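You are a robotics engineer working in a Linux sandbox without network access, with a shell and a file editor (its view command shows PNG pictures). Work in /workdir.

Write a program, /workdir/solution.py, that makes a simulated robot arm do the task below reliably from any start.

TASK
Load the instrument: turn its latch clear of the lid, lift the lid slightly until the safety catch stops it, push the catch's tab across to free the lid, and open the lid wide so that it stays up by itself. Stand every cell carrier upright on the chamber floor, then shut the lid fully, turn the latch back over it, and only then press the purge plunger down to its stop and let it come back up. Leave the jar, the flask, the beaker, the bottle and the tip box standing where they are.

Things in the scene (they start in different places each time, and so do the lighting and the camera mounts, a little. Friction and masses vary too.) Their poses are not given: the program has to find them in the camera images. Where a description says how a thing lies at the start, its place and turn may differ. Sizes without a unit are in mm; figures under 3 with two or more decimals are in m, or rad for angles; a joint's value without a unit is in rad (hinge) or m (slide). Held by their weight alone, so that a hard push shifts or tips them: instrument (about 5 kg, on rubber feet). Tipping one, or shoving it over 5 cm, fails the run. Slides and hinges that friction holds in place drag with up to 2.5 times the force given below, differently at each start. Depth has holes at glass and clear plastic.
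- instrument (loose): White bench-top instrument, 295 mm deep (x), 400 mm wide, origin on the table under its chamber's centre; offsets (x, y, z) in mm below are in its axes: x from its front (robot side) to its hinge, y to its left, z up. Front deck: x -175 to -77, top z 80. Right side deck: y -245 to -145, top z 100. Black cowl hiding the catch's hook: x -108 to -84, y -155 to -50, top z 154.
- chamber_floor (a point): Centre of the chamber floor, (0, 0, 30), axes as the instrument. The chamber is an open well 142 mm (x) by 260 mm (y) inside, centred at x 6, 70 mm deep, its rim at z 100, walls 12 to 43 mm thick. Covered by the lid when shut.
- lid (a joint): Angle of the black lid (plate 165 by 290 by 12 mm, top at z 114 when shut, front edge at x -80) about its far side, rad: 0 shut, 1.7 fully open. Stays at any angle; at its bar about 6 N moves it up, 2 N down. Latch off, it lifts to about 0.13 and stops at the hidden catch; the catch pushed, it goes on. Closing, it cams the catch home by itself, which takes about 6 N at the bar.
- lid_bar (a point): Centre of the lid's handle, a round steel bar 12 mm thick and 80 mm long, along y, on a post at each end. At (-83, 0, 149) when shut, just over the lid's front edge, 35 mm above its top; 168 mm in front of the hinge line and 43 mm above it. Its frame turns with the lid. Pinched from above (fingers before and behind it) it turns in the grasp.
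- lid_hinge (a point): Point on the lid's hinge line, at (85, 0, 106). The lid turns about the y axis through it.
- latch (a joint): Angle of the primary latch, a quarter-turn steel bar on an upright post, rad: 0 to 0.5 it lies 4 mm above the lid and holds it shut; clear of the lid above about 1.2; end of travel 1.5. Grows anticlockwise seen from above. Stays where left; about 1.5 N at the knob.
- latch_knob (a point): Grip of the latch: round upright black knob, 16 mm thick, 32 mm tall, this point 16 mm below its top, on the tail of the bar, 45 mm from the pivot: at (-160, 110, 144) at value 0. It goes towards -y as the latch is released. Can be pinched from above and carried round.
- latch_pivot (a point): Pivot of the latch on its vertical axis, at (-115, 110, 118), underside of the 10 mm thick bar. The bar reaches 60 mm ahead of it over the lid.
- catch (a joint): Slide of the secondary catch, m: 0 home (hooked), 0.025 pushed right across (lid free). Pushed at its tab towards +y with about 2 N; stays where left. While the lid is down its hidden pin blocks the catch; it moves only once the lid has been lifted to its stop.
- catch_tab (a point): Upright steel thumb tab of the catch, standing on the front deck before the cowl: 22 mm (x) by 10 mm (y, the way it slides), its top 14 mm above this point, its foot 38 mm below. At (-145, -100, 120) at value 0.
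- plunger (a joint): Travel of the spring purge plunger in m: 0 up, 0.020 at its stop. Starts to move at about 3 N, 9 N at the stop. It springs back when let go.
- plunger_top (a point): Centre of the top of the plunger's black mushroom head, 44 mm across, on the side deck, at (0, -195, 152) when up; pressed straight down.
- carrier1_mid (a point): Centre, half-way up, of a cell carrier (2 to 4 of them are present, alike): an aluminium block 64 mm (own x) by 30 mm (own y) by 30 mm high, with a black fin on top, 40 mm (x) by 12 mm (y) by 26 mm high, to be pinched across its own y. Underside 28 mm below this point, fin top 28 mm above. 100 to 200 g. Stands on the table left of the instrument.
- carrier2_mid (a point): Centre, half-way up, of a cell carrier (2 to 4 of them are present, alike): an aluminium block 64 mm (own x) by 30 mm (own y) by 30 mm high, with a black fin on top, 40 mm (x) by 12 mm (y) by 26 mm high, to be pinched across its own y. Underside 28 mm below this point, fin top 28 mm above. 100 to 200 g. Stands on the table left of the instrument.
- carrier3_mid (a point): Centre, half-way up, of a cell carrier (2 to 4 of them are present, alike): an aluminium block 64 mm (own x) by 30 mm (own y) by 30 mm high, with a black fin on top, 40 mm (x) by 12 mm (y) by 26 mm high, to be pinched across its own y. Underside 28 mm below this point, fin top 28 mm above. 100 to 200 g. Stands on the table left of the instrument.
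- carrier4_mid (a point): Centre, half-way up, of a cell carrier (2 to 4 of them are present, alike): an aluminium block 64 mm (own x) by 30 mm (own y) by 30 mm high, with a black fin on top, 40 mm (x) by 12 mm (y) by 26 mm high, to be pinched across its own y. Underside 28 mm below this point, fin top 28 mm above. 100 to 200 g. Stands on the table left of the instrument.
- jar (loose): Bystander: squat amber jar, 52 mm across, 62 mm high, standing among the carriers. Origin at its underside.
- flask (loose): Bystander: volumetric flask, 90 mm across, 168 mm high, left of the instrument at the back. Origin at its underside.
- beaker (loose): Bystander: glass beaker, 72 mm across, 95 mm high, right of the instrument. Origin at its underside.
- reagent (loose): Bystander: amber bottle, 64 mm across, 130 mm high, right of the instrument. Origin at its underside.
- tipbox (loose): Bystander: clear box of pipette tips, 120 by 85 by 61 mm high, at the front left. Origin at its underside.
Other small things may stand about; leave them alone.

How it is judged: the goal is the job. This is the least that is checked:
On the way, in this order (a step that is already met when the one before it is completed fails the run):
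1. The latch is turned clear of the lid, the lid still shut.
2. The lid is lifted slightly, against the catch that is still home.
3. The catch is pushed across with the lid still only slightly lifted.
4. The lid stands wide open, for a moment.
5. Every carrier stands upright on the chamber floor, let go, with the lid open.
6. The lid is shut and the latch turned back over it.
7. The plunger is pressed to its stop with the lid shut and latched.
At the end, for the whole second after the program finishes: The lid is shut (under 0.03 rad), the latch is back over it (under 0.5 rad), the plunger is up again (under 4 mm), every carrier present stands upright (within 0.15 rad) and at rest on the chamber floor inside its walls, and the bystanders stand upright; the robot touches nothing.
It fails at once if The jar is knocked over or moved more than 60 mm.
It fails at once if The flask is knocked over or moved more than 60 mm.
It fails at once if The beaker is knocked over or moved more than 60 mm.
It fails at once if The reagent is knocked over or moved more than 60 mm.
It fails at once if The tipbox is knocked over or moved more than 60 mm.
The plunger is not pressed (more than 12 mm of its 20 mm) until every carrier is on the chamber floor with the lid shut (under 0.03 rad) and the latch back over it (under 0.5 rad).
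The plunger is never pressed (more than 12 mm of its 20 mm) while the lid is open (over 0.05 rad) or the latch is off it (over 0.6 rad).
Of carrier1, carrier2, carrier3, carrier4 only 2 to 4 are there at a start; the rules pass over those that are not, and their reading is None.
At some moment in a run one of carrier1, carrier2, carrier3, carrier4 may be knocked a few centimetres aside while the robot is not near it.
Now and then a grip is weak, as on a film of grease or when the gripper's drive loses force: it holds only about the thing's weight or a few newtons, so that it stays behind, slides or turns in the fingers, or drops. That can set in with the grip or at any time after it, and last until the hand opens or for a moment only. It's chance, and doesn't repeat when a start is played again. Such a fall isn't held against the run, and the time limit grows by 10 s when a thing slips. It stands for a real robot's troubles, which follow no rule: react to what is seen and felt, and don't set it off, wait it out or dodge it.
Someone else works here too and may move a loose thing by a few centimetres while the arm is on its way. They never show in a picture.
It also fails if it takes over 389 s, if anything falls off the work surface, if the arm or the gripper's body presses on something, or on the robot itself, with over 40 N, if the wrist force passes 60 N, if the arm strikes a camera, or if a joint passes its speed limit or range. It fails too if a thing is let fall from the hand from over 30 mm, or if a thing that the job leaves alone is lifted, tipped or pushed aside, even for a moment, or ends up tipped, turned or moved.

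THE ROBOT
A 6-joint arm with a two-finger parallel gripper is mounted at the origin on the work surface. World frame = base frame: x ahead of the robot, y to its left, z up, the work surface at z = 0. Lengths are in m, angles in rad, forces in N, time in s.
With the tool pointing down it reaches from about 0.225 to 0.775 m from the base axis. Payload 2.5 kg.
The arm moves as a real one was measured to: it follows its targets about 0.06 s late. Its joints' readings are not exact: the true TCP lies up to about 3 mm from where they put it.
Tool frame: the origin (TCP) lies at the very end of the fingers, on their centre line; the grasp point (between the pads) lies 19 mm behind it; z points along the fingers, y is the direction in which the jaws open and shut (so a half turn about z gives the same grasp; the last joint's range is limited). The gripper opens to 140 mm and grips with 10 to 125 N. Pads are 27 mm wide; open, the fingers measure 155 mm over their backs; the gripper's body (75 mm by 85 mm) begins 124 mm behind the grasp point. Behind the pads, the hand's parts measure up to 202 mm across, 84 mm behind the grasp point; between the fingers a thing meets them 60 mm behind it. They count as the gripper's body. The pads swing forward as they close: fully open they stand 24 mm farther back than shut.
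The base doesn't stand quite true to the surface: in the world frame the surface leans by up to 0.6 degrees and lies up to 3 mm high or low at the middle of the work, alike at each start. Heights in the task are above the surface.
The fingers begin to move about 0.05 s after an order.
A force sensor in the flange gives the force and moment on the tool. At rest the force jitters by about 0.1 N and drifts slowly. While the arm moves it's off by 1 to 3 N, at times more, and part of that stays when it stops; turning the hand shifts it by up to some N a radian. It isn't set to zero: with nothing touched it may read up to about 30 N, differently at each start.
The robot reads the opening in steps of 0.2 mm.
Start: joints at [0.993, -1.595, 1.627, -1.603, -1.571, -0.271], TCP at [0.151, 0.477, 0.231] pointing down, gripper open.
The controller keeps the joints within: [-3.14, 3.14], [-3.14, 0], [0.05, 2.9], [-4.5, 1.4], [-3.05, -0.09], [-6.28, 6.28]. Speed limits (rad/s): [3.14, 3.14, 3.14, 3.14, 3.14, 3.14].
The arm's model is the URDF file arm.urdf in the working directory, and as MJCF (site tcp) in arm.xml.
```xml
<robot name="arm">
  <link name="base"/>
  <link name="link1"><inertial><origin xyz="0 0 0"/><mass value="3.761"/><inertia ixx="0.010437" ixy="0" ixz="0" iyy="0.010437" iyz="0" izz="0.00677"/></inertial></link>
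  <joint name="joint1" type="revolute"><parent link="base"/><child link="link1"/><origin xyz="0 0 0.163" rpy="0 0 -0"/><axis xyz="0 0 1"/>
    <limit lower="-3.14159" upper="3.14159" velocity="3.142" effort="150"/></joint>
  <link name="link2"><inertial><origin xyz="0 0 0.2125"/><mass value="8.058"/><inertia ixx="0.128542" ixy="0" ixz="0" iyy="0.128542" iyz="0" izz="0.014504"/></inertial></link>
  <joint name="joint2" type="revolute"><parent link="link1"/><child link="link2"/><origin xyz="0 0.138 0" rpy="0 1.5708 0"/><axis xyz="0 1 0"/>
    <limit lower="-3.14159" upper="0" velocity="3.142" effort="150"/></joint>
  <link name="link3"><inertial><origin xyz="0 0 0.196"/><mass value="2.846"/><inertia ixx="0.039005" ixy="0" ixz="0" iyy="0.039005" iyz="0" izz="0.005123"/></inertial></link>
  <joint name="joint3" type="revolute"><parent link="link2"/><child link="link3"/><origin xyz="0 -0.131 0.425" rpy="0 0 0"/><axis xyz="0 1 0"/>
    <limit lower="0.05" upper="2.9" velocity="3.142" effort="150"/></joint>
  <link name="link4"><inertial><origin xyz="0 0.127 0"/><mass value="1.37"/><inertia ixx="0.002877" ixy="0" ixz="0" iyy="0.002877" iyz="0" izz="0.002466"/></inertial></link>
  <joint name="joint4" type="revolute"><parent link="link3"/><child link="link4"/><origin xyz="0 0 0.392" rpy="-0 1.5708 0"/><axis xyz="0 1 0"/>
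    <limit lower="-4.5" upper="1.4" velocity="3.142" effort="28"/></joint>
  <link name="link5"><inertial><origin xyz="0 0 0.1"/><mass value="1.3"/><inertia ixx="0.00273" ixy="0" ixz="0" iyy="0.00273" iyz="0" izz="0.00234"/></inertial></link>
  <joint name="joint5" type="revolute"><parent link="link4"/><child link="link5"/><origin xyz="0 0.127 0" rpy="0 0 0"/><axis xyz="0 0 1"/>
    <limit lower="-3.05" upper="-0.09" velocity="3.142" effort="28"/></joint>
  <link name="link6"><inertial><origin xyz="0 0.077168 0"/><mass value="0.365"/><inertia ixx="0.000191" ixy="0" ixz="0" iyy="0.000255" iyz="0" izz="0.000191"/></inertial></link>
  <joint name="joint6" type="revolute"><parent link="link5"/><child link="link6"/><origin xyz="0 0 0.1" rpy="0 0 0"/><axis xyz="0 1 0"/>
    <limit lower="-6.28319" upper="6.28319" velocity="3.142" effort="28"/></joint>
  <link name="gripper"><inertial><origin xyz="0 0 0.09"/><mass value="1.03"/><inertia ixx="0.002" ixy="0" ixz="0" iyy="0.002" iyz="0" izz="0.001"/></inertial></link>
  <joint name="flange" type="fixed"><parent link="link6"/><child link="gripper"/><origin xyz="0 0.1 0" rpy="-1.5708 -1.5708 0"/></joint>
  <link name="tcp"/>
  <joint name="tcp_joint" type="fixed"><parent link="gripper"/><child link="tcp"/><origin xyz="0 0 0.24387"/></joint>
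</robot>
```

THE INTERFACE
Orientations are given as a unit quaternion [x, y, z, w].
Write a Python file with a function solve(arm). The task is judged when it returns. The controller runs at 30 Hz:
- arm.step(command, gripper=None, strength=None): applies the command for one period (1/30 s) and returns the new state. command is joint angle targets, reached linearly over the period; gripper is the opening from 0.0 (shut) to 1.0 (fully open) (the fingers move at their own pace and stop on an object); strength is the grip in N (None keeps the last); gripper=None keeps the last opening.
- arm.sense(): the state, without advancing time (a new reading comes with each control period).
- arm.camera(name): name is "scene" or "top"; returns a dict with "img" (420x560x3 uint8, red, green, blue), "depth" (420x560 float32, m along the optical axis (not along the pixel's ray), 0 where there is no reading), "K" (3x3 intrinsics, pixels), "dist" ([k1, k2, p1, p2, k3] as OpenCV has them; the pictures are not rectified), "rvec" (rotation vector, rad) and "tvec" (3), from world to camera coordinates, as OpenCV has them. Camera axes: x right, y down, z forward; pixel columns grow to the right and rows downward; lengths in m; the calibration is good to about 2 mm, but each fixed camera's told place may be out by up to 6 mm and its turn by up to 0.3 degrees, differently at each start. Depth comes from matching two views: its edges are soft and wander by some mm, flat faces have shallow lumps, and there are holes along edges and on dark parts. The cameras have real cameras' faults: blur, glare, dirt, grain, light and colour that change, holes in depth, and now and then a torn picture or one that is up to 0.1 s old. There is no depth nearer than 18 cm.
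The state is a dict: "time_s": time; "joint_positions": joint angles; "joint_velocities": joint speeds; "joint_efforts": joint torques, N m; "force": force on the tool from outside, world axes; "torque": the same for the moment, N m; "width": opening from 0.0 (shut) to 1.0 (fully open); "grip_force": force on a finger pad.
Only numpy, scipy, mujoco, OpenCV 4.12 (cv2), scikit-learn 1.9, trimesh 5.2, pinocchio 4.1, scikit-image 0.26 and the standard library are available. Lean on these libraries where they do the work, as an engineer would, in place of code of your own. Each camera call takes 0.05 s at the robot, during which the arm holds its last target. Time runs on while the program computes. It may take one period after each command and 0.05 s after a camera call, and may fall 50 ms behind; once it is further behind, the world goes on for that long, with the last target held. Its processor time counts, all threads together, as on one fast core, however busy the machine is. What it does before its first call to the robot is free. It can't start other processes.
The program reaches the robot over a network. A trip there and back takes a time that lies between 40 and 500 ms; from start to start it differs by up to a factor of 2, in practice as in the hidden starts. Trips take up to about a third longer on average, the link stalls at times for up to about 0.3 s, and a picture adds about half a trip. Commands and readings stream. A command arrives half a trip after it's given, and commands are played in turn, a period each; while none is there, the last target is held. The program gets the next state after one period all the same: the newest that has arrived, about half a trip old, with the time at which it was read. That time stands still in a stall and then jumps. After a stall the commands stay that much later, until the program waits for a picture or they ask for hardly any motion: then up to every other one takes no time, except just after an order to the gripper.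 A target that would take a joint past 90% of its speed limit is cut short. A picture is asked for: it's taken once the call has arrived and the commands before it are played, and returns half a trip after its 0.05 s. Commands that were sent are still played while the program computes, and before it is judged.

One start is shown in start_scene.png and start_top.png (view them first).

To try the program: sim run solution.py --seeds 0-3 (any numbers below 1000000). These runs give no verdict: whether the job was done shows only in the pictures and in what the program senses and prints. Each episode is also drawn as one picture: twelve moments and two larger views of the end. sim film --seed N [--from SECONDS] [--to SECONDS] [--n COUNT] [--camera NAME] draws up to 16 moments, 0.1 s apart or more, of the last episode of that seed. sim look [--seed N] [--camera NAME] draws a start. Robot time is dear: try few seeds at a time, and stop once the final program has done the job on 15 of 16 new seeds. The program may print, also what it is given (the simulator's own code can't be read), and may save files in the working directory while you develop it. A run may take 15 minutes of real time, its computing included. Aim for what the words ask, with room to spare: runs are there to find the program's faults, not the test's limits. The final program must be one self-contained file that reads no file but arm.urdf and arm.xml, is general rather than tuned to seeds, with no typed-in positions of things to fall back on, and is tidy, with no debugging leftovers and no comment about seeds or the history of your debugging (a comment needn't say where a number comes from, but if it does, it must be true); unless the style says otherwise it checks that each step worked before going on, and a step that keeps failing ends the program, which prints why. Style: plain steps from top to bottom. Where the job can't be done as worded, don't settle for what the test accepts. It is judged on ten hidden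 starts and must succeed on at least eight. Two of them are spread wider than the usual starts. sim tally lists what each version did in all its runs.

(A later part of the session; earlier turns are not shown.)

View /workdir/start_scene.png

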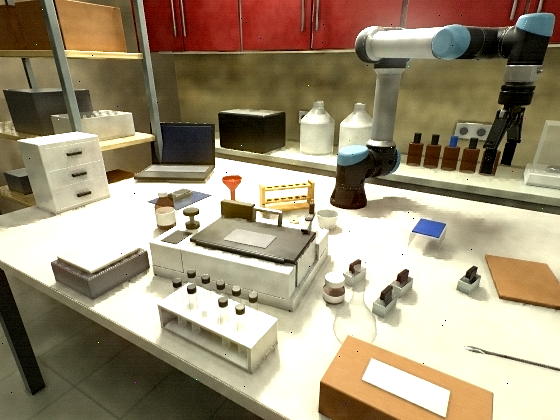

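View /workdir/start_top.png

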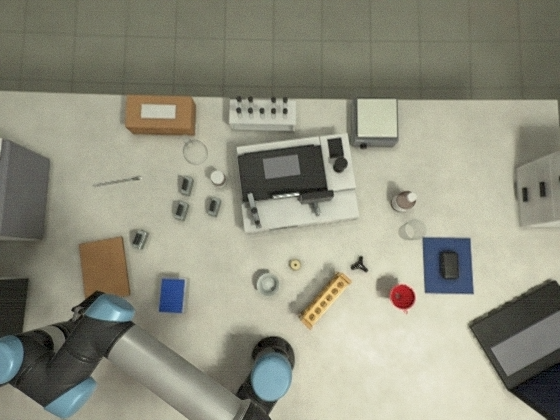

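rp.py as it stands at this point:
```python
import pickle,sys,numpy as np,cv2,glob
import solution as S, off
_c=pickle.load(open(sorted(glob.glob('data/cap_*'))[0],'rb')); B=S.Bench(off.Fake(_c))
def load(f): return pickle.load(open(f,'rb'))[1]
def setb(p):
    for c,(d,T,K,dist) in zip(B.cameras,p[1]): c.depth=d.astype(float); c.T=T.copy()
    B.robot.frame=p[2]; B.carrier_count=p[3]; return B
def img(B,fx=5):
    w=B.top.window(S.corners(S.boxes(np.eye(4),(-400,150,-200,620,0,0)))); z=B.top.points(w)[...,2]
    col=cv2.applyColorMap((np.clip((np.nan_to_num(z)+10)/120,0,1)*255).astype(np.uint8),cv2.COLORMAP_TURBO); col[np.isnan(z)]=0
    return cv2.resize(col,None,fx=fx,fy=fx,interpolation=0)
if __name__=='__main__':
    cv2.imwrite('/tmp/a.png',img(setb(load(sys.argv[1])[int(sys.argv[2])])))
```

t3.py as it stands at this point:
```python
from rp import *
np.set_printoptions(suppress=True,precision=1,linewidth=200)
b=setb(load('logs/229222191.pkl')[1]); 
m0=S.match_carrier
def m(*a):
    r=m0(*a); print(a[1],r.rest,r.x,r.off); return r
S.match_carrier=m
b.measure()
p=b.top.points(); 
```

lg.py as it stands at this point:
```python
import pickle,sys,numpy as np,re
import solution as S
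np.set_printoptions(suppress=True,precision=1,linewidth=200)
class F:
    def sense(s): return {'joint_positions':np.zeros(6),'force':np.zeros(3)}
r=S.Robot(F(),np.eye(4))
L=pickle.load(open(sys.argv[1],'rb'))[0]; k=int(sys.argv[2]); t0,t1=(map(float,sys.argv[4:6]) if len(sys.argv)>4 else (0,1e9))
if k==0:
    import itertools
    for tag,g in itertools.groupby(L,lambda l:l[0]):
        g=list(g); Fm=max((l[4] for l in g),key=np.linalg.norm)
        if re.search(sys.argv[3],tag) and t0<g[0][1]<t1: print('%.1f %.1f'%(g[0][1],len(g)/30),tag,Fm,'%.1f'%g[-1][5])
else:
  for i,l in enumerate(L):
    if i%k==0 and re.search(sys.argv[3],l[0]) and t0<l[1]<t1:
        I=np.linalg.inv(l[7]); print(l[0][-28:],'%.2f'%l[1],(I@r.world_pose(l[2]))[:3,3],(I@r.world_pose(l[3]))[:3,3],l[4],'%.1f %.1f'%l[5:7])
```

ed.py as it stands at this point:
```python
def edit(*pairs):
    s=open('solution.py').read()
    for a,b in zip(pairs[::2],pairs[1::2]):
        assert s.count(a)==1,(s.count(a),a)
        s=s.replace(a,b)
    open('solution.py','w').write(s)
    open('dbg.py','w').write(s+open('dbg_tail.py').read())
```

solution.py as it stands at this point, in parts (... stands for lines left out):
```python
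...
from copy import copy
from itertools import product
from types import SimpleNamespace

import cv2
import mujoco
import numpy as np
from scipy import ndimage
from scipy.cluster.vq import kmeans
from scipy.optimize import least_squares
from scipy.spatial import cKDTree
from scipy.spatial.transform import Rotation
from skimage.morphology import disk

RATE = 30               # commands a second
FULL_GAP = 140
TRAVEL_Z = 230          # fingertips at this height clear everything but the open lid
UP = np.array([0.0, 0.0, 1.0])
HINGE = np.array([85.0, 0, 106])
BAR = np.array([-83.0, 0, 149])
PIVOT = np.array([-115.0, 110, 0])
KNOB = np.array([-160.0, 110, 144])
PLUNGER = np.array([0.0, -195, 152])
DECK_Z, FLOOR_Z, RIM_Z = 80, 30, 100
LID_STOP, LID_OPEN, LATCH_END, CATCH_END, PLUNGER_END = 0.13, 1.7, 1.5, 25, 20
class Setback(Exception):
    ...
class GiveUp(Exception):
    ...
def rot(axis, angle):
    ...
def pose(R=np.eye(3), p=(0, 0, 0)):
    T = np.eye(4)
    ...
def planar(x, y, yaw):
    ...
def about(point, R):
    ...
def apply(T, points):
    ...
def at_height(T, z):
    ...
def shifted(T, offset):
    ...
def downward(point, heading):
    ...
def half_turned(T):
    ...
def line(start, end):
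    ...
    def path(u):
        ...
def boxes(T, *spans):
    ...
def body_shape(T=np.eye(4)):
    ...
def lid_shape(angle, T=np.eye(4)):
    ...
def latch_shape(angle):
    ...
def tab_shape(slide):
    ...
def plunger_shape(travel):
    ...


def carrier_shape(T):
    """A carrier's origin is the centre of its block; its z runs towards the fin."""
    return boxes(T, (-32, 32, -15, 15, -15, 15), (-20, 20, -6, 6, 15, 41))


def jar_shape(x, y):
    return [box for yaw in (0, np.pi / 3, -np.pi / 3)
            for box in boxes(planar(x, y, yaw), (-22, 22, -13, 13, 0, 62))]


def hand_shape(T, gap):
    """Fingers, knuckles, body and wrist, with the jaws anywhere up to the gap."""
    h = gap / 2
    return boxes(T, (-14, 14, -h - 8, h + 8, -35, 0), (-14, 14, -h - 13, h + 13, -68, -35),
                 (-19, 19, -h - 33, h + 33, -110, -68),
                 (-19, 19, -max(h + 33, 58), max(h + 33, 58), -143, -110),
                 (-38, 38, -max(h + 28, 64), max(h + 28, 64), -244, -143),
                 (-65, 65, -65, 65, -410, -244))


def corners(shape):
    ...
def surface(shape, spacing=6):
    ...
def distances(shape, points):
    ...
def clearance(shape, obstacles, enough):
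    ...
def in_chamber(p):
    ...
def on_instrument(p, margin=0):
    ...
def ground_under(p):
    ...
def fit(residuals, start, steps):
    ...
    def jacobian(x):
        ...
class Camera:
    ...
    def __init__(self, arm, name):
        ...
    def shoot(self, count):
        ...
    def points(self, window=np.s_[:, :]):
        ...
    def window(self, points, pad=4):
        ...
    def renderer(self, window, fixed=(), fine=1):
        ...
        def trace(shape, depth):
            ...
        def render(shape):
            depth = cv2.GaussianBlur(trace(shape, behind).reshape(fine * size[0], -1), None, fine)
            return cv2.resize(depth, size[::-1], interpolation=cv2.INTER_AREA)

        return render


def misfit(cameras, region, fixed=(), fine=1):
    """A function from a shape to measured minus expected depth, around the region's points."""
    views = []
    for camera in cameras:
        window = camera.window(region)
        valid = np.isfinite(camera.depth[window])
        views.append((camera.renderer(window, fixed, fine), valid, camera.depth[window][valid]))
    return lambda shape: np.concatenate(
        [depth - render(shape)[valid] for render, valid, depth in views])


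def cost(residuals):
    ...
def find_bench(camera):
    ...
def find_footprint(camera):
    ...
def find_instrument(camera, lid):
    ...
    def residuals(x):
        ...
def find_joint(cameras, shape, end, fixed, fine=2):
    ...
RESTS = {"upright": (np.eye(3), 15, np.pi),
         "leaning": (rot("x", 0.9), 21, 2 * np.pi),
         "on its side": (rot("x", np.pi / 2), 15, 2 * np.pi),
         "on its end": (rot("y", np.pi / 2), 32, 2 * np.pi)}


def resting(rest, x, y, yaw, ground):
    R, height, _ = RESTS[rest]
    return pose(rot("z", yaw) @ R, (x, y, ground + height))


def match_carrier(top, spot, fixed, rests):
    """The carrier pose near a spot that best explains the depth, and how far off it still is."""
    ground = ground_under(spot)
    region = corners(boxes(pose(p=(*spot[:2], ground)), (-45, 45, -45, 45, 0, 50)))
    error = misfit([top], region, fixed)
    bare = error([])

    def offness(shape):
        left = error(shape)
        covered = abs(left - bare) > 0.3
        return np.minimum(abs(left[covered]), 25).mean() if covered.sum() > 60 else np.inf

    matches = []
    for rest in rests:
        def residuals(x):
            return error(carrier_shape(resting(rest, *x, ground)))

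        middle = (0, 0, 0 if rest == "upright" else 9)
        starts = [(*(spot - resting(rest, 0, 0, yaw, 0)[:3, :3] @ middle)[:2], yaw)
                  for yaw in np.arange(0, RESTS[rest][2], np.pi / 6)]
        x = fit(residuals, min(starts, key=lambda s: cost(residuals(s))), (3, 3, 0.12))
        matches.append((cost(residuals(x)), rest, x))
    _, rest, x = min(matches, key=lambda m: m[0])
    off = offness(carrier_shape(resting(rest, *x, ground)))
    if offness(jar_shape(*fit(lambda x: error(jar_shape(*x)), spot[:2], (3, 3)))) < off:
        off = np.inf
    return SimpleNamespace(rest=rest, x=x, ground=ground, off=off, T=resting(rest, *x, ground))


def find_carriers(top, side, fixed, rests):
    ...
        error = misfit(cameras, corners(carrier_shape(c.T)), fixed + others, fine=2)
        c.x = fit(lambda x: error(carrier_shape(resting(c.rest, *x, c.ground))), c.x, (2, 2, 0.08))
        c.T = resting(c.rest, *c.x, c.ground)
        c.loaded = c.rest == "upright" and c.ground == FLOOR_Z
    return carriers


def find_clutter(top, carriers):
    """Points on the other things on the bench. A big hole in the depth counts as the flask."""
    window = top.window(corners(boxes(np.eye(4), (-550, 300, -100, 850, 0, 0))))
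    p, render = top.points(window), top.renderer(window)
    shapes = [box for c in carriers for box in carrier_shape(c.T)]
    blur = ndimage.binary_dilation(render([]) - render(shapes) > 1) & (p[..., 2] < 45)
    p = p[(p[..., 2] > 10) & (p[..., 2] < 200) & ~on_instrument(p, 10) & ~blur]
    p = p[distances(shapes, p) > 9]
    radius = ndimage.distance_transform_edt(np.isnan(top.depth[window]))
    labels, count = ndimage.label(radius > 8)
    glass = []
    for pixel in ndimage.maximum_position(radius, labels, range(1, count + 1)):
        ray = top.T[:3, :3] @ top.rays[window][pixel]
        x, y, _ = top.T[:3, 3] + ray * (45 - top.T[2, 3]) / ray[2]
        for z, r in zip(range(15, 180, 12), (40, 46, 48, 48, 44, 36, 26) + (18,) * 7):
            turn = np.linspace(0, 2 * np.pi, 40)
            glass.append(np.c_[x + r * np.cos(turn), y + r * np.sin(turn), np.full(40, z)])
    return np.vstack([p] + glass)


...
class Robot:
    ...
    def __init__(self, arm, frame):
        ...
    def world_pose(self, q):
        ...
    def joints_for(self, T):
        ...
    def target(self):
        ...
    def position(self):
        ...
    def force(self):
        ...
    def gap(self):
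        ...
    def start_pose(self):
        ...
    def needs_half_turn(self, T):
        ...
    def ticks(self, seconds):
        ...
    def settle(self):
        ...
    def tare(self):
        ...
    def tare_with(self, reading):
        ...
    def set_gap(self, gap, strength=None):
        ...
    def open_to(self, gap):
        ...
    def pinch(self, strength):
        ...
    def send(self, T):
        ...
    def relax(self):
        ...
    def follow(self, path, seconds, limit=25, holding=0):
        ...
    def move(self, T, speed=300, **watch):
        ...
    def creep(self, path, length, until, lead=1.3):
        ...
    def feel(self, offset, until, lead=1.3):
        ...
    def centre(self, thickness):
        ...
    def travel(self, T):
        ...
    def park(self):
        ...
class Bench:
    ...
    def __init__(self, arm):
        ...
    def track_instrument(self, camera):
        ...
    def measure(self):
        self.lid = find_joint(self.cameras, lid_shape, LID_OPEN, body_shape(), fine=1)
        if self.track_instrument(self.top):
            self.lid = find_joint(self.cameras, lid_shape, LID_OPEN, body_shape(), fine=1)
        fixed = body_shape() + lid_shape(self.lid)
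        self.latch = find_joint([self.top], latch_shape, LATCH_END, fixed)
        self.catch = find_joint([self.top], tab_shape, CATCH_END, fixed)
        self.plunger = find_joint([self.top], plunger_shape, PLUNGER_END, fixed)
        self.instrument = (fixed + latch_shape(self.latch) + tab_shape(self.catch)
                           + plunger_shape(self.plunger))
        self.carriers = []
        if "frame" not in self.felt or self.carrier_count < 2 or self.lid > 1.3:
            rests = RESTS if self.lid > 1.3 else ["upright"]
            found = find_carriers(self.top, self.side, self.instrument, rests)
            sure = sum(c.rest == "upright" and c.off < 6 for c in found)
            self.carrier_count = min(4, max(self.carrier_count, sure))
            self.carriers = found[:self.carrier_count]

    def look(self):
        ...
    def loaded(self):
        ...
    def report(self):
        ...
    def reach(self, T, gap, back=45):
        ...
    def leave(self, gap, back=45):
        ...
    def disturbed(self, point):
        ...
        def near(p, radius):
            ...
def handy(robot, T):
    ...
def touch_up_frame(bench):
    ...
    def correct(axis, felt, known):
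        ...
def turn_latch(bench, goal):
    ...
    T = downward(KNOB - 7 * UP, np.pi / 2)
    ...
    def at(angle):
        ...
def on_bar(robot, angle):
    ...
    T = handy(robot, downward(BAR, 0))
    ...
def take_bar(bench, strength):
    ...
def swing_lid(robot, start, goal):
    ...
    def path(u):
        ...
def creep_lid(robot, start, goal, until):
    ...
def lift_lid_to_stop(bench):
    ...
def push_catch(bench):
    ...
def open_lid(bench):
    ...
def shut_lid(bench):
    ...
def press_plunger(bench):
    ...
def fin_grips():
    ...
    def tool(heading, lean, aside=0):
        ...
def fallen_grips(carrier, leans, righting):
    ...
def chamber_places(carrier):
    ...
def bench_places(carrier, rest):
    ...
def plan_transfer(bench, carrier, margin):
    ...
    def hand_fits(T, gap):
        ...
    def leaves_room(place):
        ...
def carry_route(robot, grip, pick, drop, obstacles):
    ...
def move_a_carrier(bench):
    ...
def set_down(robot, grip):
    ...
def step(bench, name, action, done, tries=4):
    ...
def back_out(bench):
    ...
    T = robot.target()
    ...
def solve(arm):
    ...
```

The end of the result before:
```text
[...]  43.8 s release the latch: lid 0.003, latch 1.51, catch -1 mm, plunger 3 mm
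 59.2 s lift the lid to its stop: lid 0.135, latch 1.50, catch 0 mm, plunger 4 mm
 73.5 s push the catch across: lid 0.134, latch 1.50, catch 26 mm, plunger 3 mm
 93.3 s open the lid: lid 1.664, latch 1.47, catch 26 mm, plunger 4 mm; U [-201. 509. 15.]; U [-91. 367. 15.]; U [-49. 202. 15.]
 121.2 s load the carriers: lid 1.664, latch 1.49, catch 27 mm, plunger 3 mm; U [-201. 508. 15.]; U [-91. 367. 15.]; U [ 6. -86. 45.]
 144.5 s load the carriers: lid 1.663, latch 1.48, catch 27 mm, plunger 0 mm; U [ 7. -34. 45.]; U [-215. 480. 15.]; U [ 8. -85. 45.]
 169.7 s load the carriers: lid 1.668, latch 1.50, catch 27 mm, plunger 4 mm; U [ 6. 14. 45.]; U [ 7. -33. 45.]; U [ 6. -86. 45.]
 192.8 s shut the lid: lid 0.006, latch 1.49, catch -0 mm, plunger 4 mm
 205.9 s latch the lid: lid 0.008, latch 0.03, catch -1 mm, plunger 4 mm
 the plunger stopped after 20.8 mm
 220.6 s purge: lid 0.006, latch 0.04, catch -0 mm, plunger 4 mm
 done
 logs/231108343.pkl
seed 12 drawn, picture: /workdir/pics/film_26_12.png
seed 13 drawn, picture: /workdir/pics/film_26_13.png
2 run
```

```bash
cd /workdir; cat > t3.py <<'E'
from rp import *
np.set_printoptions(suppress=True,precision=1,linewidth=200)
m0=S.match_carrier
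def m(*a):
    r=m0(*a); print('  ',a[1],r.rest,r.x,r.off); return r
S.match_carrier=m; I=[]
for f,i in zip(sys.argv[1::2],sys.argv[2::2]):
    p=load(f)[int(i)]; print(f,p[0]); b=setb(p); b.measure(); I.append(img(b,3)[:520,:760])
cv2.imwrite('/tmp/a.png',np.vstack([np.pad(a,((0,0),(0,760-a.shape[1]),(0,0))) for a in I]))
E
python t3.py logs/231041165.pkl 5 logs/231117367.pkl 9 logs/231117367.pkl 10;  python lg.py logs/231117367.pkl 0 . 173 191
```

View /tmp/a.png

View /workdir/pics/film_25_10.png

```text
logs/231041165.pkl 85.2583
   [-97.1 297.5  36.4] leaning [-105.3  304.9    0.7] 8.758880615234375
   [-116.7  286.7   38. ] leaning [-107.4  290.7    2.7] 8.34869124426096
   [-76.3 309.   34.6] leaning [-83.8 297.5   3.9] 9.738319253021816
   [-74.8 310.   34.4] leaning [-83.6 297.9   3.8] 9.610963662086068
   [-129.7  287.2   30.8] leaning [-108.   290.6    2.6] 8.34575090431086
   [-106.   287.6   42.3] leaning [-107.9  304.3    0.6] 8.180312959274444
   [-66.5 305.8  30.5] upright [-76.3 314.9  -0.3] 6.882000170255962
   [-106.7  286.1   43. ] leaning [-92.  300.    4.5] 9.117743631746277
   [-86.2 313.7  38.4] leaning [-95.  303.3   1.3] 10.604148828587826
   [-129.7  287.2   30.8] leaning [-108.   290.6    2.6] 8.34575090431086
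logs/231117367.pkl 173.4583
   [205.7 250.   55. ] on its end [218.4 236.3   2. ] 11.548769893578843
   [202.4 290.2  55.3] on its end [211.8 299.2   4.5] 14.409699920039849
   [209.4 206.1  54.8] on its end [228.  201.7   2.2] 13.773377985292482
   [201.9 304.3  56.1] on its end [209.  316.3   4.6] 11.196182198177985
   [212.  180.   56.5] on its end [228.6 199.    4.4] 13.790879523617098
   [205.3 244.9  53.2] on its end [218.7 235.8   2.1] 11.53924560546875
   [207.2 229.   53.2] on its end [216.1 243.9   4.7] 12.163651110014458
   [212.3 174.4  56.3] on its end [226.7 163.7   1.7] 14.035476801049619
   [201.5 312.4  53.8] on its end [208.7 315.6   4.7] 11.994776496488457
   [203.2 269.5  57.2] on its end [213.  273.8   4.6] 11.90774515086207
   [207.4 229.3  60.7] on its end [217.2 239.8   4.7] 11.999591500418527
   [203.1 244.9  25.8] on its end [218.6 236.3   2. ] 11.571350963403146
   [212.2 174.8  56.2] on its end [224.6 163.4   1.4] inf
   [201.6 313.3  53.4] on its end [209.5 314.6   4.6] 12.093021446550397
   [203.5 273.2  61.9] on its end [213.5 275.9   4.5] 11.858438110351562
   [  6.2 -84.   67.1] upright [  7.3 -86.5  -0. ] 2.8029204269935346
   [-131.   400.4   51. ] on its end [-138.8  395.9    0.5] inf
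   [-124.1  418.7   34.1] on its end [-132.3  390.5    1.5] inf
   [-133.7  393.3   57.5] on its end [-127.1  400.     3.7] inf
   [-262.9  440.    47.8] on its end [-255.6  442.9    3.6] 8.109921170264176
   [-267.   442.9   30.6] on its end [-258.6  441.3    3.2] 6.727716344826634
   [-260.7  438.3   57.5] on its end [-255.6  442.8    3.7] 7.755636338056144
logs/231117367.pkl 190.525
   [205.2 254.2  54.5] on its end [211.9 245.9   1.7] 12.24666674196508
   [202.1 296.   52.9] on its end [210.  317.5   4.7] 11.439873723700495
   [208.9 203.9  56.6] on its end [227.5 194.5   2. ] 13.356419844593075
   [201.1 314.6  49.9] on its end [224.  317.3   2.9] 12.770309916942193
   [211.6 183.7  55.7] on its end [227.  196.3   4.5] 13.751069026206856
   [204.1 252.   57.7] on its end [213.6 241.8   1.8] 12.176243219274514
   [201.2 319.5  49.1] on its end [225.1 317.    2.8] 12.892460206738946
   [212.2 177.5  55.2] on its end [227.  195.9   4.5] 13.93465576171875
   [203.1 271.2  56.9] on its end [211.8 256.4   1.8] 12.358829840109767
   [205.7 228.9  57.9] on its end [214.7 240.8   4.8] 12.0269860037922
   [201.2 320.2  48.8] on its end [223.4 316.2   2.8] 12.78095109495398
   [211.9 165.1  58.5] on its end [227.4 158.1   1.9] 13.042562181122449
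   [203.3 275.5  57.9] on its end [214.  275.2   1.8] 12.851543550456904
   [211.3 198.4  53.4] on its end [228.1 195.6   2.2] 13.434032250803414
   [204.  237.8  56.7] on its end [216.6 234.6   2. ] 11.669401633522726
   [  6.1 -84.3  67. ] upright [  7.  -86.9   0. ] 2.6512773934057203
   [-262.1  403.1   43.9] on its end [-256.3  396.8    2.5] 8.394369897545415
   [-273.6  415.1   43.5] on its end [-257.4  398.4    2.5] 8.689379040948277
   [-251.6  392.    44.2] on its end [-266.4  406.7    5.4] 9.266271931555135
   [-275.5  417.    43.1] on its end [-256.9  397.9    2.5] 8.509917160560345
   [-255.6  394.4   51.9] on its end [-268.   408.1    5.4] 9.230188608977754
   [-248.6  392.9   28.3] on its end [-265.2  405.6    5.5] 9.420840701541385
173.3 0.2 look/park/tare [ 0.  -0.1  1.1] 26.1
176.4 0.0 move_a_carrier/set_gap [ 0.2 -0.1 -0.3] 26.1
176.4 2.0 move_a_carrier/travel/move [-0.6 -1.  -3.1] 54.0
179.0 0.0 move_a_carrier/tare/settle [ 0.1  0.5 -0.1] 54.0
179.0 0.2 move_a_carrier/tare [ 0.2  0.5 -0.1] 54.0
179.2 2.0 move_a_carrier/move [0.2 1.  1.3] 54.0
181.2 0.2 move_a_carrier/settle [-0.3  0.1  0.7] 54.0
181.5 0.6 move_a_carrier/pinch [-0.   0.   1.4] 28.5
182.1 3.0 move_a_carrier/move [ 0.1 -0.4 -3.6] 28.4
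185.1 0.3 move_a_carrier/set_down/tare/settle [-0.6 -0.  -2.7] 28.4
185.4 0.2 move_a_carrier/set_down/tare [-0.1  0.2 -1.6] 28.4
185.6 0.6 move_a_carrier/set_down/feel/creep [ 0.3 -0.7  5.1] 28.5
186.3 0.0 move_a_carrier/set_down/relax [-0.2 -1.2  9. ] 28.5
186.3 0.0 move_a_carrier/set_down/open_to/set_gap [-0.1 -2.  15.4] 28.5
186.4 0.3 move_a_carrier/set_down/open_to [-0.5 -3.9 28. ] 43.7
186.6 0.7 move_a_carrier/set_down/move [0.3 0.1 1.8] 44.0
187.3 2.8 look/park/travel/move [-0.9  1.5  2.8] 44.0
190.1 0.3 look/park/tare/settle [-1.2 -0.1  1.7] 44.0
190.3 0.2 look/park/tare [ 0.2 -0.3  1.7] 44.0
```

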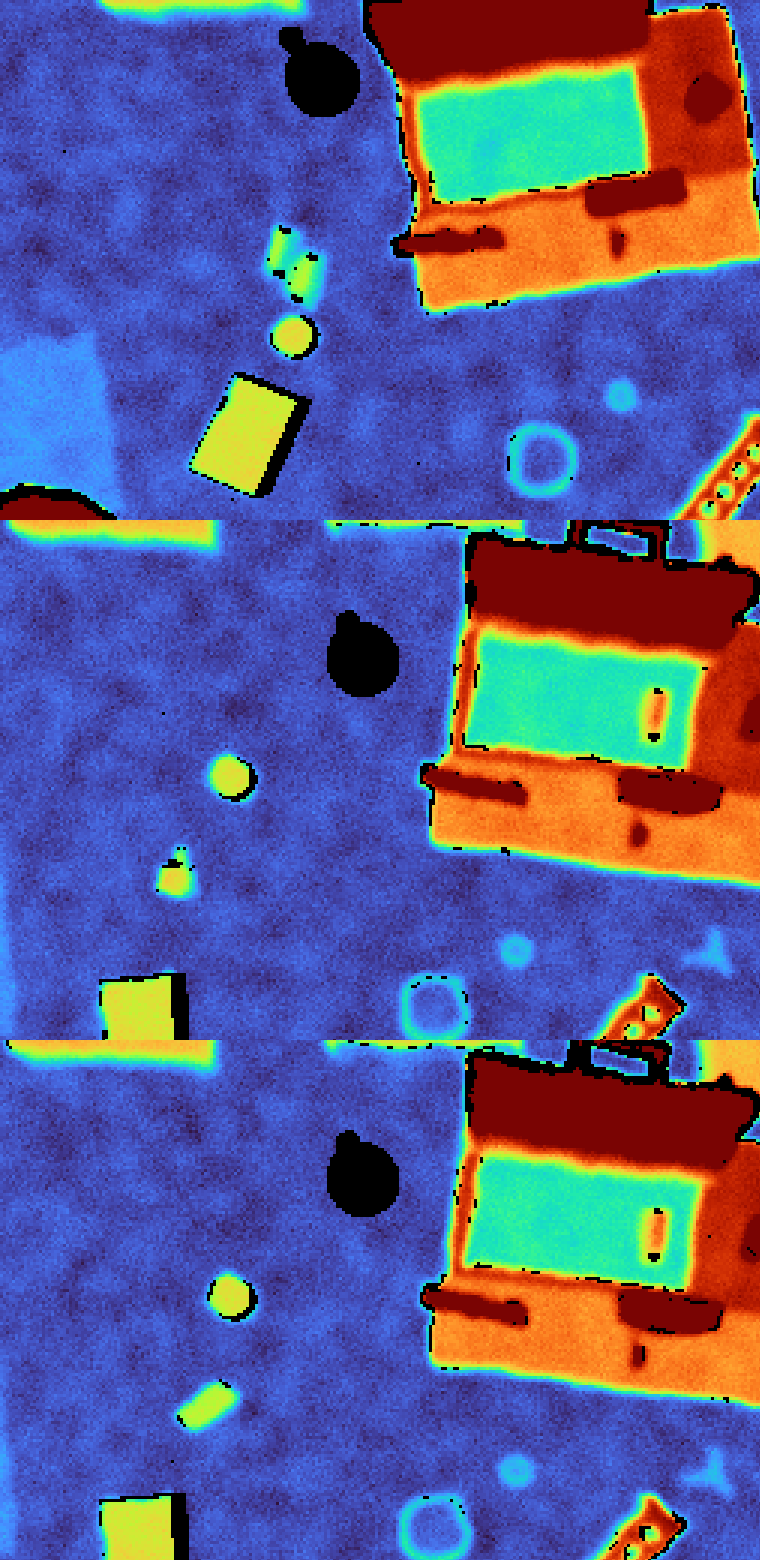

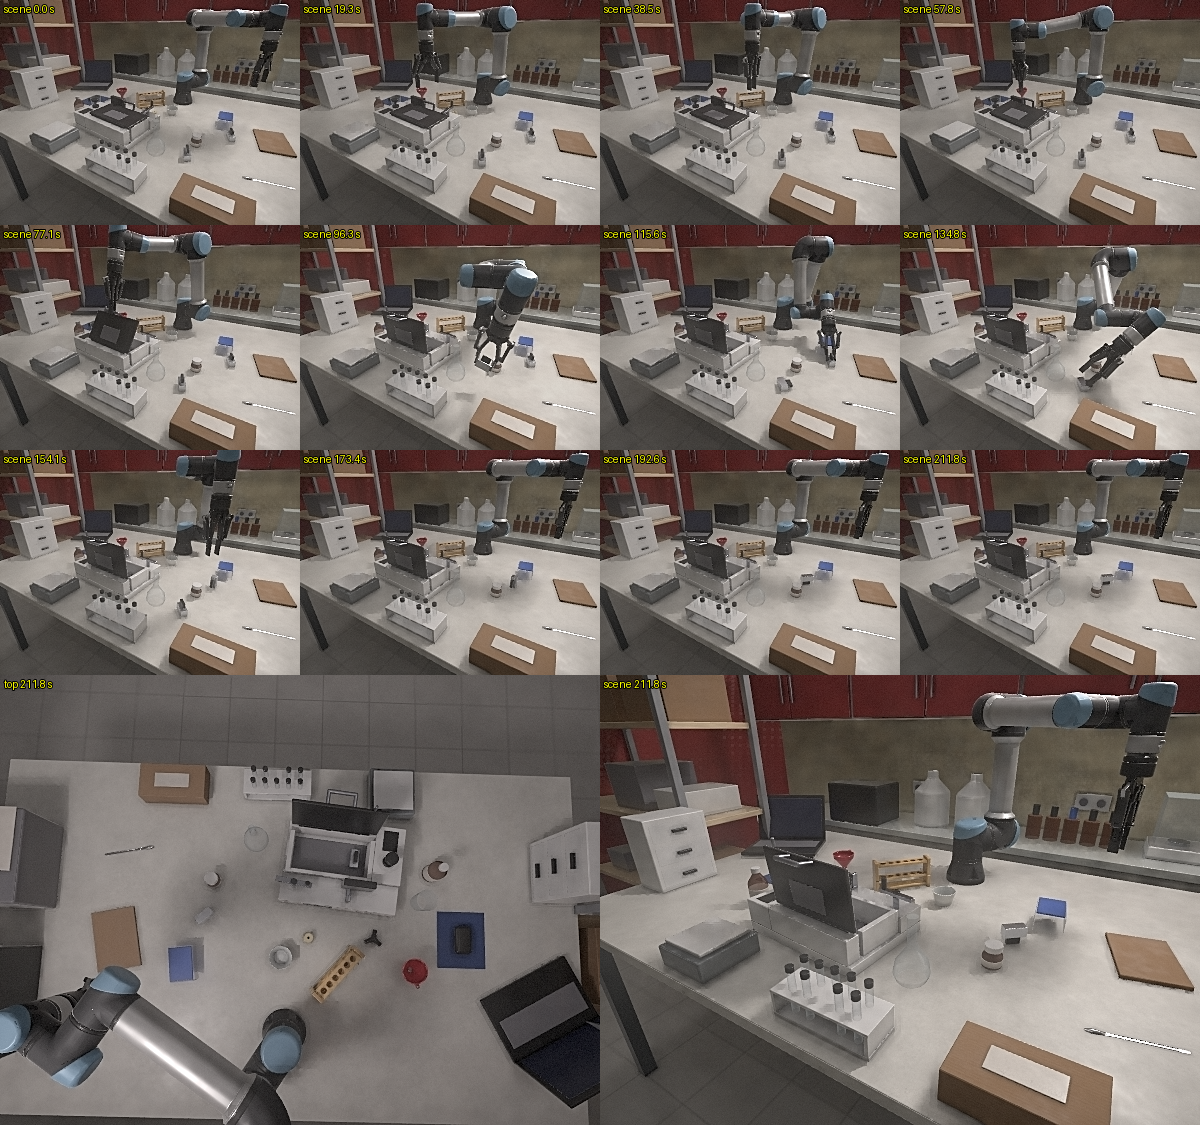

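```bash
cd /workdir; python - <<'E'
from ed import edit
s=open('solution.py').read()
a=s.index('def match_carrier'); b=s.index('def find_clutter')
c=s.index('def jar_shape'); d=s.index('def hand_shape')
edit(s[a:b],'''def thing_shape(kind, x, ground):
    """A carrier resting in one of its ways, or the jar, which might pass for one."""
    return jar_shape(*x[:2]) if kind == "jar" else carrier_shape(resting(kind, *x, ground))


class Patch:
    """A raised patch in the top view, to be explained by carriers and the jar."""

    def __init__(self, top, side, points, fixed):
        self.top, self.fixed, self.points = top, fixed, points
        self.centre = points.mean(0)
        self.ground = ground_under(self.centre)
        self.cameras = [top] if self.ground else [top, side]
        self.window = top.window(points, pad=14)
        self.stamps = {}

    def stamp(self, kind, yaw):
        """How far a thing at the patch's centre raises the depth, and the pixel of that centre."""
        if (kind, yaw) not in self.stamps:
            window = self.top.window([(*self.centre[:2], self.ground + 25)], pad=17)
            slab = boxes(np.eye(4), (-900, 900, -900, 900, -1, self.ground))
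            render = self.top.renderer(window, slab)
            shape = thing_shape(kind, (*self.centre[:2], yaw), self.ground)
            self.stamps[kind, yaw] = render([]) - render(shape)
        return self.stamps[kind, yaw]

    def rise(self, others):
        bare = self.top.renderer(self.window, self.fixed + others)([])
        return (bare - self.top.depth[self.window]).astype(np.float32)

    def best_thing(self, kinds, others):
        """Slide every kind at every yaw over the patch, then fit the best few properly."""
        rise = self.rise(others)
        valid = np.isfinite(rise).astype(np.float32)
        rise = np.clip(np.nan_to_num(rise), -20, 70)
        rays = self.top.rays[self.window] @ self.top.T[:3, :3].T
        spots = self.top.T[:3, 3] + rays * (self.ground + 25 - self.top.T[2, 3]) / rays[..., 2:]
        near = cKDTree(self.points[:, :2]).query(spots[..., :2])[0] < 6
        guesses = []
        for kind in kinds:
            for yaw in np.arange(0, RESTS[kind][2] if kind in RESTS else 0.1, np.pi / 12):
                stamp = self.stamp(kind, yaw)
                gain = 2 * cv2.filter2D(rise, -1, stamp) - cv2.filter2D(valid, -1, stamp ** 2)
                best = np.unravel_index(np.argmax(np.where(near, gain, -np.inf)), gain.shape)
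                guesses.append((-gain[best], kind, (*spots[best][:2], yaw)))
        guesses.sort()
        picks = []
        for _, kind, x in guesses:
            if len(picks) < 3 and all(k != kind or np.cos(x[2] - y[2]) < 0.7 for k, y in picks):
                picks.append((kind, x))
        region = np.vstack([corners(thing_shape(kind, x, self.ground)) for kind, x in picks])
        error = misfit(self.cameras, region, self.fixed + others)
        things = []
        for kind, x in picks:
            x = fit(lambda x: error(thing_shape(kind, x, self.ground)), x, (3, 3, 0.12))
            things.append(SimpleNamespace(rest=kind, x=x, ground=self.ground,
                                          shape=thing_shape(kind, x, self.ground)))
        return min(things, key=lambda thing: cost(error(thing.shape)))

    def explain(self, kinds):
        """Add things while some of the patch is left over. Each gets its mean depth error."""
        def shapes(but=None):
            return [box for thing in things if thing is not but for box in thing.shape]

        things = []
        for _ in range(3):
            things.append(self.best_thing(kinds, shapes()))
            for i in list(range(len(things))) * 2 * (len(things) > 1):
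                things[i] = self.best_thing(kinds, shapes(but=things[i]))
            if (distances(shapes(), self.points) > 9).sum() < 30:
                break
        for thing in things:
            error = misfit([self.top], corners(thing.shape), self.fixed + shapes(but=thing))
            left = error(thing.shape)
            left = left[abs(left - error([])) > 0.3]
            thing.off = np.minimum(abs(left), 25).mean() if len(left) > 60 else np.inf
        return things


def find_carriers(top, side, fixed, may_have_fallen):
    """Carriers left of the instrument, on it or in it, the best matches first."""
    window = top.window(corners(boxes(np.eye(4), (-450, 220, -250, 750, 0, 100))))
    p = top.points(window)
    rise = top.renderer(window, fixed)([]) - top.depth[window]
    # Tops too broad for a carrier, like the tip box's, are left out.
    broad = ndimage.binary_dilation(ndimage.binary_opening(rise > 40, disk(9)), disk(4))
    top = copy(top)
    top.depth = top.depth.copy()
    top.depth[window][broad] = np.nan
    area = (p[..., 1] > 150) & (p[..., 1] < 760) & (abs(p[..., 0] + 130) < 320) | on_instrument(p)
    raised = (rise > 14) & area & (p[..., 2] < 170) & ~broad
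    labels, count = ndimage.label(ndimage.binary_opening(raised, np.ones((4, 4))))
    carriers = []
    for points in (p[labels == i + 1] for i in range(count)):
        if 50 < len(points) < 700:
            patch = Patch(top, side, points, fixed)
            things = patch.explain(["upright", "jar"])
            worst = max([t.off for t in things if t.rest != "jar"], default=0)
            if may_have_fallen and (worst > 4.5 or things[0].rest == "jar"):
                things = min(things, patch.explain([*RESTS, "jar"]), key=patch.cost)
            carriers += [t for t in things if t.rest != "jar" and t.off < 8]
    for c in carriers:
        c.T = resting(c.rest, *c.x, c.ground)
        c.loaded = c.rest == "upright" and c.ground == FLOOR_Z
    return sorted(carriers, key=lambda c: c.off)


''',
'''        """How far a thing at the patch's centre raises the depth, and the pixel of that centre."""''','''        """How far a thing raises the depth around the pixel that shows its middle."""''',
'''    def explain(self, kinds):''','''    def cost(self, things):
        error = misfit(self.cameras, self.points, self.fixed, pad=12)
        return cost(error([box for thing in things for box in thing.shape]))

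    def explain(self, kinds):''',
'def misfit(cameras, region, fixed=(), fine=1):','def misfit(cameras, region, fixed=(), fine=1, pad=4):',
'camera.window(region)','camera.window(region, pad)',
'from scipy.cluster.vq import kmeans\n','',
'''            rests = RESTS if self.lid > 1.3 else ["upright"]
            found = find_carriers(self.top, self.side, self.instrument, rests)
''','''            found = find_carriers(self.top, self.side, self.instrument, self.lid > 1.3)
''')
E
cat > t5.py <<'E'
from rp import *
import time
np.set_printoptions(suppress=True,precision=1,linewidth=200)
fs=sorted(glob.glob('logs/*.pkl'))[int(sys.argv[1])::4]
for f in fs:
    P=load(f); print(f)
    for i,p in enumerate(P):
        b=setb(p); b.lid=S.find_joint(b.cameras,S.lid_shape,1.7,S.body_shape(),1)
        if i>1 and b.lid<1.3 or i>11: continue
        b.felt=set(); b.carrier_count=4; t=time.process_time(); b.measure()
        print('  ',i,'%d/%d'%(len(b.carriers),p[3] or 0),'t=%.1f'%(time.process_time()-t),' '.join('%s(%d,%d,%.1f):%.1f'%(c.rest[-4:].replace('ight','U'),*c.x,c.off) for c in b.carriers))
E
export OMP_NUM_THREADS=1 OPENBLAS_NUM_THREADS=1; for i in 0 1 2 3; do python t5.py $i > /tmp/s$i 2>&1 & done; wait; cat /tmp/s[0-3]
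```

```text
logs/228152474.pkl
   0 3/0 t=1.2 U(-282,239,0.0):3.7 U(-144,312,-0.7):3.7 U(-114,399,2.7):5.4
   1 3/0 t=1.0 U(-281,239,0.0):2.8 U(-144,312,2.5):4.1 U(-114,398,2.6):4.9
logs/229231577.pkl
   0 4/0 t=1.0 U(-122,341,0.2):3.1 U(-248,521,2.3):4.3 U(-95,468,3.7):4.7 U(21,441,3.5):6.5
   1 4/0 t=1.3 U(-122,340,0.3):4.1 U(-95,468,0.6):4.5 U(-247,521,2.3):5.1 U(21,441,0.3):6.4
   5 4/4 t=3.1 U(-172,389,0.3):2.9 U(-94,469,0.6):3.1 U(-247,520,2.3):5.7 U(21,441,0.3):6.0
   6 4/4 t=3.1 U(3,-88,3.1):2.7 U(-114,459,3.7):3.9 U(-248,520,2.3):5.2 U(21,441,0.3):7.4
   7 4/4 t=2.4 U(2,-87,-0.1):3.1 U(-115,459,3.8):3.3 U(6,-36,3.2):4.4 U(-248,521,2.3):5.2
   8 4/4 t=2.4 U(7,16,-0.1):3.1 U(3,-87,-0.1):3.2 U(4,-36,3.2):3.6 U(-248,521,2.4):5.5
   9 4/4 t=1.7 U(7,16,3.1):2.9 U(6,69,3.1):3.2 U(6,-35,0.1):3.3 U(3,-88,-0.1):3.3
logs/230502755.pkl
   0 4/4 t=1.3 U(-62,353,2.7):3.2 U(-221,430,3.1):3.8 U(96,373,2.7):4.1 U(-154,333,2.5):4.7
   1 4/4 t=1.3 U(-62,353,2.7):3.7 U(96,373,2.8):3.9 U(-216,468,-0.2):3.9 U(-154,333,-0.7):4.7
   5 4/4 t=4.0 U(-63,353,-0.4):3.5 U(97,373,2.7):3.5 U(-216,467,-0.2):4.7 U(-153,333,-0.6):5.1
   6 4/4 t=3.4 U(-216,467,3.0):4.1 U(-52,365,2.7):4.1 U(-155,332,2.5):4.3 U(96,373,2.7):4.9
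   7 4/4 t=3.4 U(-53,365,-0.4):3.4 U(3,-86,3.1):3.5 U(96,373,2.8):4.0 U(-216,466,3.0):4.5
   8 4/4 t=2.8 U(5,-87,3.1):3.2 U(-216,467,2.9):3.5 U(96,373,-0.4):3.9 U(6,-37,-0.0):4.1
   9 4/4 t=3.3 U(5,14,0.1):3.7 U(-216,467,3.0):3.7 U(6,-87,3.1):3.7 U(9,-37,3.1):5.0
   10 4/4 t=3.2 U(4,13,0.1):3.1 U(5,-87,3.1):3.3 U(6,62,3.1):3.9 U(5,-37,3.1):4.5
logs/231117367.pkl
   0 2/2 t=0.9 U(-19,403,3.7):3.4 U(-293,521,0.5):3.5
   1 2/2 t=0.8 U(20,397,0.5):2.7 U(-293,521,0.5):4.4
   5 2/2 t=1.5 U(21,397,0.5):3.2 U(-293,520,0.5):3.9
   6 2/2 t=3.2 side(20,399,3.9):2.6 U(-293,521,0.5):3.6
   7 2/2 t=2.8 side(21,400,3.9):3.1  end(-261,441,0.0):3.6
   8 2/2 t=2.2 U(22,399,0.7):3.5  end(-262,441,0.0):4.8
   9 2/2 t=2.1 U(7,-86,3.1):2.7  end(-262,441,0.0):3.5
   10 3/2 t=3.2 U(6,-86,3.1):2.6 U(-264,414,2.5):5.7 U(-266,400,2.2):7.5
   11 1/2 t=3.0 U(7,-87,3.1):2.5
logs/228411094.pkl
   0 4/0 t=1.1 U(-210,278,2.8):3.0 U(-102,470,2.7):3.0 U(-15,348,0.1):3.2 U(-124,213,-0.2):3.5
   1 4/0 t=1.1 U(-124,213,2.9):3.1 U(-15,350,3.1):3.4 U(-210,278,2.8):3.6 U(-102,470,2.7):4.0
   5 4/4 t=1.9 U(-124,213,-0.2):2.8 U(-15,349,0.0):2.8 U(-102,470,-0.4):3.1 U(-238,308,-0.3):4.1
   6 4/4 t=2.4 U(3,-84,0.1):3.9 U(-15,349,0.0):4.1 U(-102,470,2.7):4.2 U(-239,309,2.8):4.9
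   7 4/4 t=6.7 U(4,-84,0.2):3.2 U(-84,464,2.7):3.3 U(4,-22,0.1):3.9 U(-237,309,2.8):4.0
   8 4/4 t=1.7 U(-84,464,2.7):3.5 U(4,-84,3.3):3.9 U(4,-21,0.1):4.3 U(5,35,3.2):4.4
   9 4/4 t=1.7 U(4,-84,3.3):3.7 U(4,-22,0.1):3.8 U(-83,463,2.7):3.9 U(5,36,3.2):4.1
   10 4/4 t=1.7 U(4,35,0.1):3.8 U(3,-85,0.2):3.9 U(4,-21,3.2):4.0 U(-83,463,2.7):4.1
   11 4/4 t=1.7 U(5,-22,0.1):3.5 U(5,-84,3.3):3.6 U(-83,463,2.7):3.8 U(5,36,3.2):4.1
logs/229253666.pkl
   0 4/0 t=2.2 U(-181,285,0.2):3.7 U(-187,393,-0.1):3.7 U(-230,563,3.2):4.4 U(-55,312,-0.5):4.5
   1 4/0 t=2.1 U(-186,393,-0.1):3.7 U(-133,308,0.1):3.7 U(-230,564,0.0):3.9 U(-56,313,-0.5):4.2
   5 4/4 t=2.6 U(-186,393,3.0):3.6 U(-230,564,0.0):3.6 U(-56,312,2.6):4.4 U(-132,308,3.3):4.5
   6 4/4 t=3.3 U(7,-84,0.1):3.1 U(-186,393,3.0):3.5 U(-230,563,0.0):4.0 U(-132,307,0.2):4.7
   7 4/4 t=2.6 U(7,-85,0.0):2.9 U(3,-33,0.0):4.0 U(-231,563,3.1):4.0 U(-187,392,-0.1):4.0
   8 4/4 t=1.7 U(6,-84,3.2):2.7 U(6,14,3.0):2.8 U(3,-33,-0.0):3.4 U(-229,564,3.1):3.7
   9 4/4 t=2.5 U(7,14,3.0):2.3 U(8,-85,0.1):2.9 U(3,-34,-0.0):3.9 U(5,70,3.1):4.0
logs/230724117.pkl
   0 2/2 t=0.8 U(-242,261,0.8):2.9 U(-58,448,2.8):3.3
   1 2/2 t=0.8 U(-58,449,2.8):3.8 U(-241,261,0.8):4.4
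   5 2/2 t=1.5 U(-222,225,0.8):3.3 U(-58,448,2.8):3.7
   6 2/2 t=2.2 side(-218,239,2.4):2.5 U(-58,448,2.8):3.4
   7 2/2 t=2.2 U(-58,448,2.8):2.9 side(4,39,1.4):3.6
   8 2/2 t=2.2 side(-177,240,2.4):3.4 U(-58,448,2.8):3.9
   9 2/2 t=2.1 U(6,-85,0.1):3.2 side(-177,241,2.4):3.4
   10 2/2 t=1.5 U(6,-85,0.1):3.3 U(-182,240,1.5):4.1
   11 2/2 t=1.4 U(7,-86,3.2):3.4 U(4,-37,-0.1):4.1
logs/231127137.pkl
   0 4/4 t=2.2 U(-324,372,3.3):2.8 U(-162,529,3.0):3.7 U(-173,452,-0.0):4.5 U(-192,258,3.0):4.7
   1 4/4 t=1.3 U(-163,529,-0.1):3.4 U(-256,390,3.3):4.0 U(-192,258,-0.2):4.7 U(-173,452,3.1):5.0
   5 4/4 t=12.0 U(-256,389,0.3):3.5 U(-163,529,-0.1):4.1 U(-173,452,0.0):4.7 U(-192,258,2.9):5.2
   6 4/4 t=3.5 U(-256,389,0.2):3.2 U(-162,529,-0.1):3.5 U(-173,452,-0.0):3.9 U(4,-85,-0.1):4.4
   7 4/4 t=10.2 U(-162,529,3.0):3.4 U(1,-35,0.0):3.6 U(5,-85,3.1):4.1 U(-173,452,-0.0):4.2
   8 4/4 t=11.0 U(1,-34,-0.0):3.1 U(4,-84,3.1):3.7 U(1,13,0.1):4.0 U(-162,529,3.0):4.2
   9 4/4 t=12.2 U(2,-34,3.2):3.2 U(1,13,0.1):3.4 U(4,-85,3.1):3.6 U(3,65,3.1):3.6
logs/229197365.pkl
   0 3/0 t=1.2 U(-282,239,0.0):3.7 U(-144,312,-0.7):3.7 U(-114,399,2.7):5.4
   1 3/0 t=1.0 U(-283,239,0.0):4.0 U(-145,312,2.5):4.0 U(-113,399,2.6):4.6
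   5 3/3 t=1.7 U(-179,397,2.7):3.1 U(-281,240,0.0):3.2 U(-144,312,2.5):4.0
   6 3/3 t=1.6 U(-179,397,-0.4):3.0 U(4,-84,-0.0):3.4 U(-281,240,0.0):4.2
   7 3/3 t=1.6 U(-179,398,2.7):2.8 U(4,-85,-0.0):3.3 U(1,-33,0.0):3.4
   8 3/3 t=1.5 U(4,-85,3.1):3.0 U(2,-33,0.0):3.2 U(4,15,3.3):3.6
logs/230113243.pkl
   0 2/2 t=0.7 U(-85,230,-0.5):3.0 U(-79,313,-0.2):4.9
logs/231041165.pkl
   0 2/2 t=0.7 U(-85,230,-0.5):3.0 U(-79,313,-0.2):4.9
   1 2/2 t=0.7 U(-86,231,2.7):3.3 U(-80,313,-0.2):5.1
   5 2/2 t=10.7 U(-111,290,2.7):4.7 U(-79,313,2.9):5.7
   6 2/2 t=2.0 U(4,-83,-0.1):3.7 U(-114,290,-0.5):5.0
   7 2/2 t=1.3 U(5,-82,-0.0):2.6 U(5,-29,0.1):3.8
logs/229222191.pkl
   0 4/0 t=1.3 U(-62,353,2.7):3.2 U(-221,430,3.1):3.8 U(96,373,2.7):4.1 U(-154,333,2.5):4.7
   1 4/0 t=1.3 U(-62,353,-0.4):3.4 U(-216,468,-0.2):3.4 U(96,373,2.7):4.1 U(-153,332,-0.6):5.9
   5 4/3 t=1.8 U(-154,333,2.4):3.7 U(-215,467,-0.2):4.1 U(97,373,-0.4):4.4 U(-63,353,2.7):4.4
   6 4/3 t=3.3 U(97,373,-0.4):3.1 U(-52,365,2.8):3.7 U(-217,467,-0.2):4.0 U(-154,332,-0.7):4.6
   7 4/3 t=4.2 U(3,-86,-0.0):3.3 U(96,373,2.7):3.6 U(-52,365,2.8):3.8 U(-214,467,-0.2):4.0
   8 4/3 t=2.7 U(4,-87,-0.1):3.5 U(96,373,2.7):3.6 U(-216,467,2.9):3.8 U(4,-38,3.1):4.1
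   9 4/3 t=2.6 U(3,-87,3.1):3.5 U(5,9,3.2):4.1 U(-215,467,3.0):4.4 U(4,-38,3.2):4.5
logs/230256092.pkl
   0 2/2 t=0.7 U(-19,403,3.7):3.4 U(-293,521,0.5):3.5
   1 2/2 t=0.7 U(37,400,0.5):3.1 U(-280,516,0.5):4.0
logs/231108343.pkl
   0 3/3 t=0.9 U(-90,367,0.8):2.7 U(-207,446,-0.8):3.0 U(-48,203,3.1):3.1
   1 3/3 t=0.9 U(-49,202,0.0):3.3 U(-209,447,2.4):3.6 U(-90,367,0.8):3.9
   5 3/3 t=2.3 U(-90,367,0.8):3.3 U(-48,202,3.1):3.4 U(-201,508,2.4):4.9
   6 3/3 t=2.9 U(-200,507,2.3):3.9 U(-91,367,3.9):4.5 U(6,-85,3.1):4.9
   7 3/3 t=2.8 U(7,-33,-0.0):2.6 U(8,-85,-0.0):4.8 U(-215,480,2.4):4.9
   8 3/3 t=1.5 U(5,14,3.1):3.2 U(7,-33,3.1):3.2 U(6,-85,3.2):3.8
```

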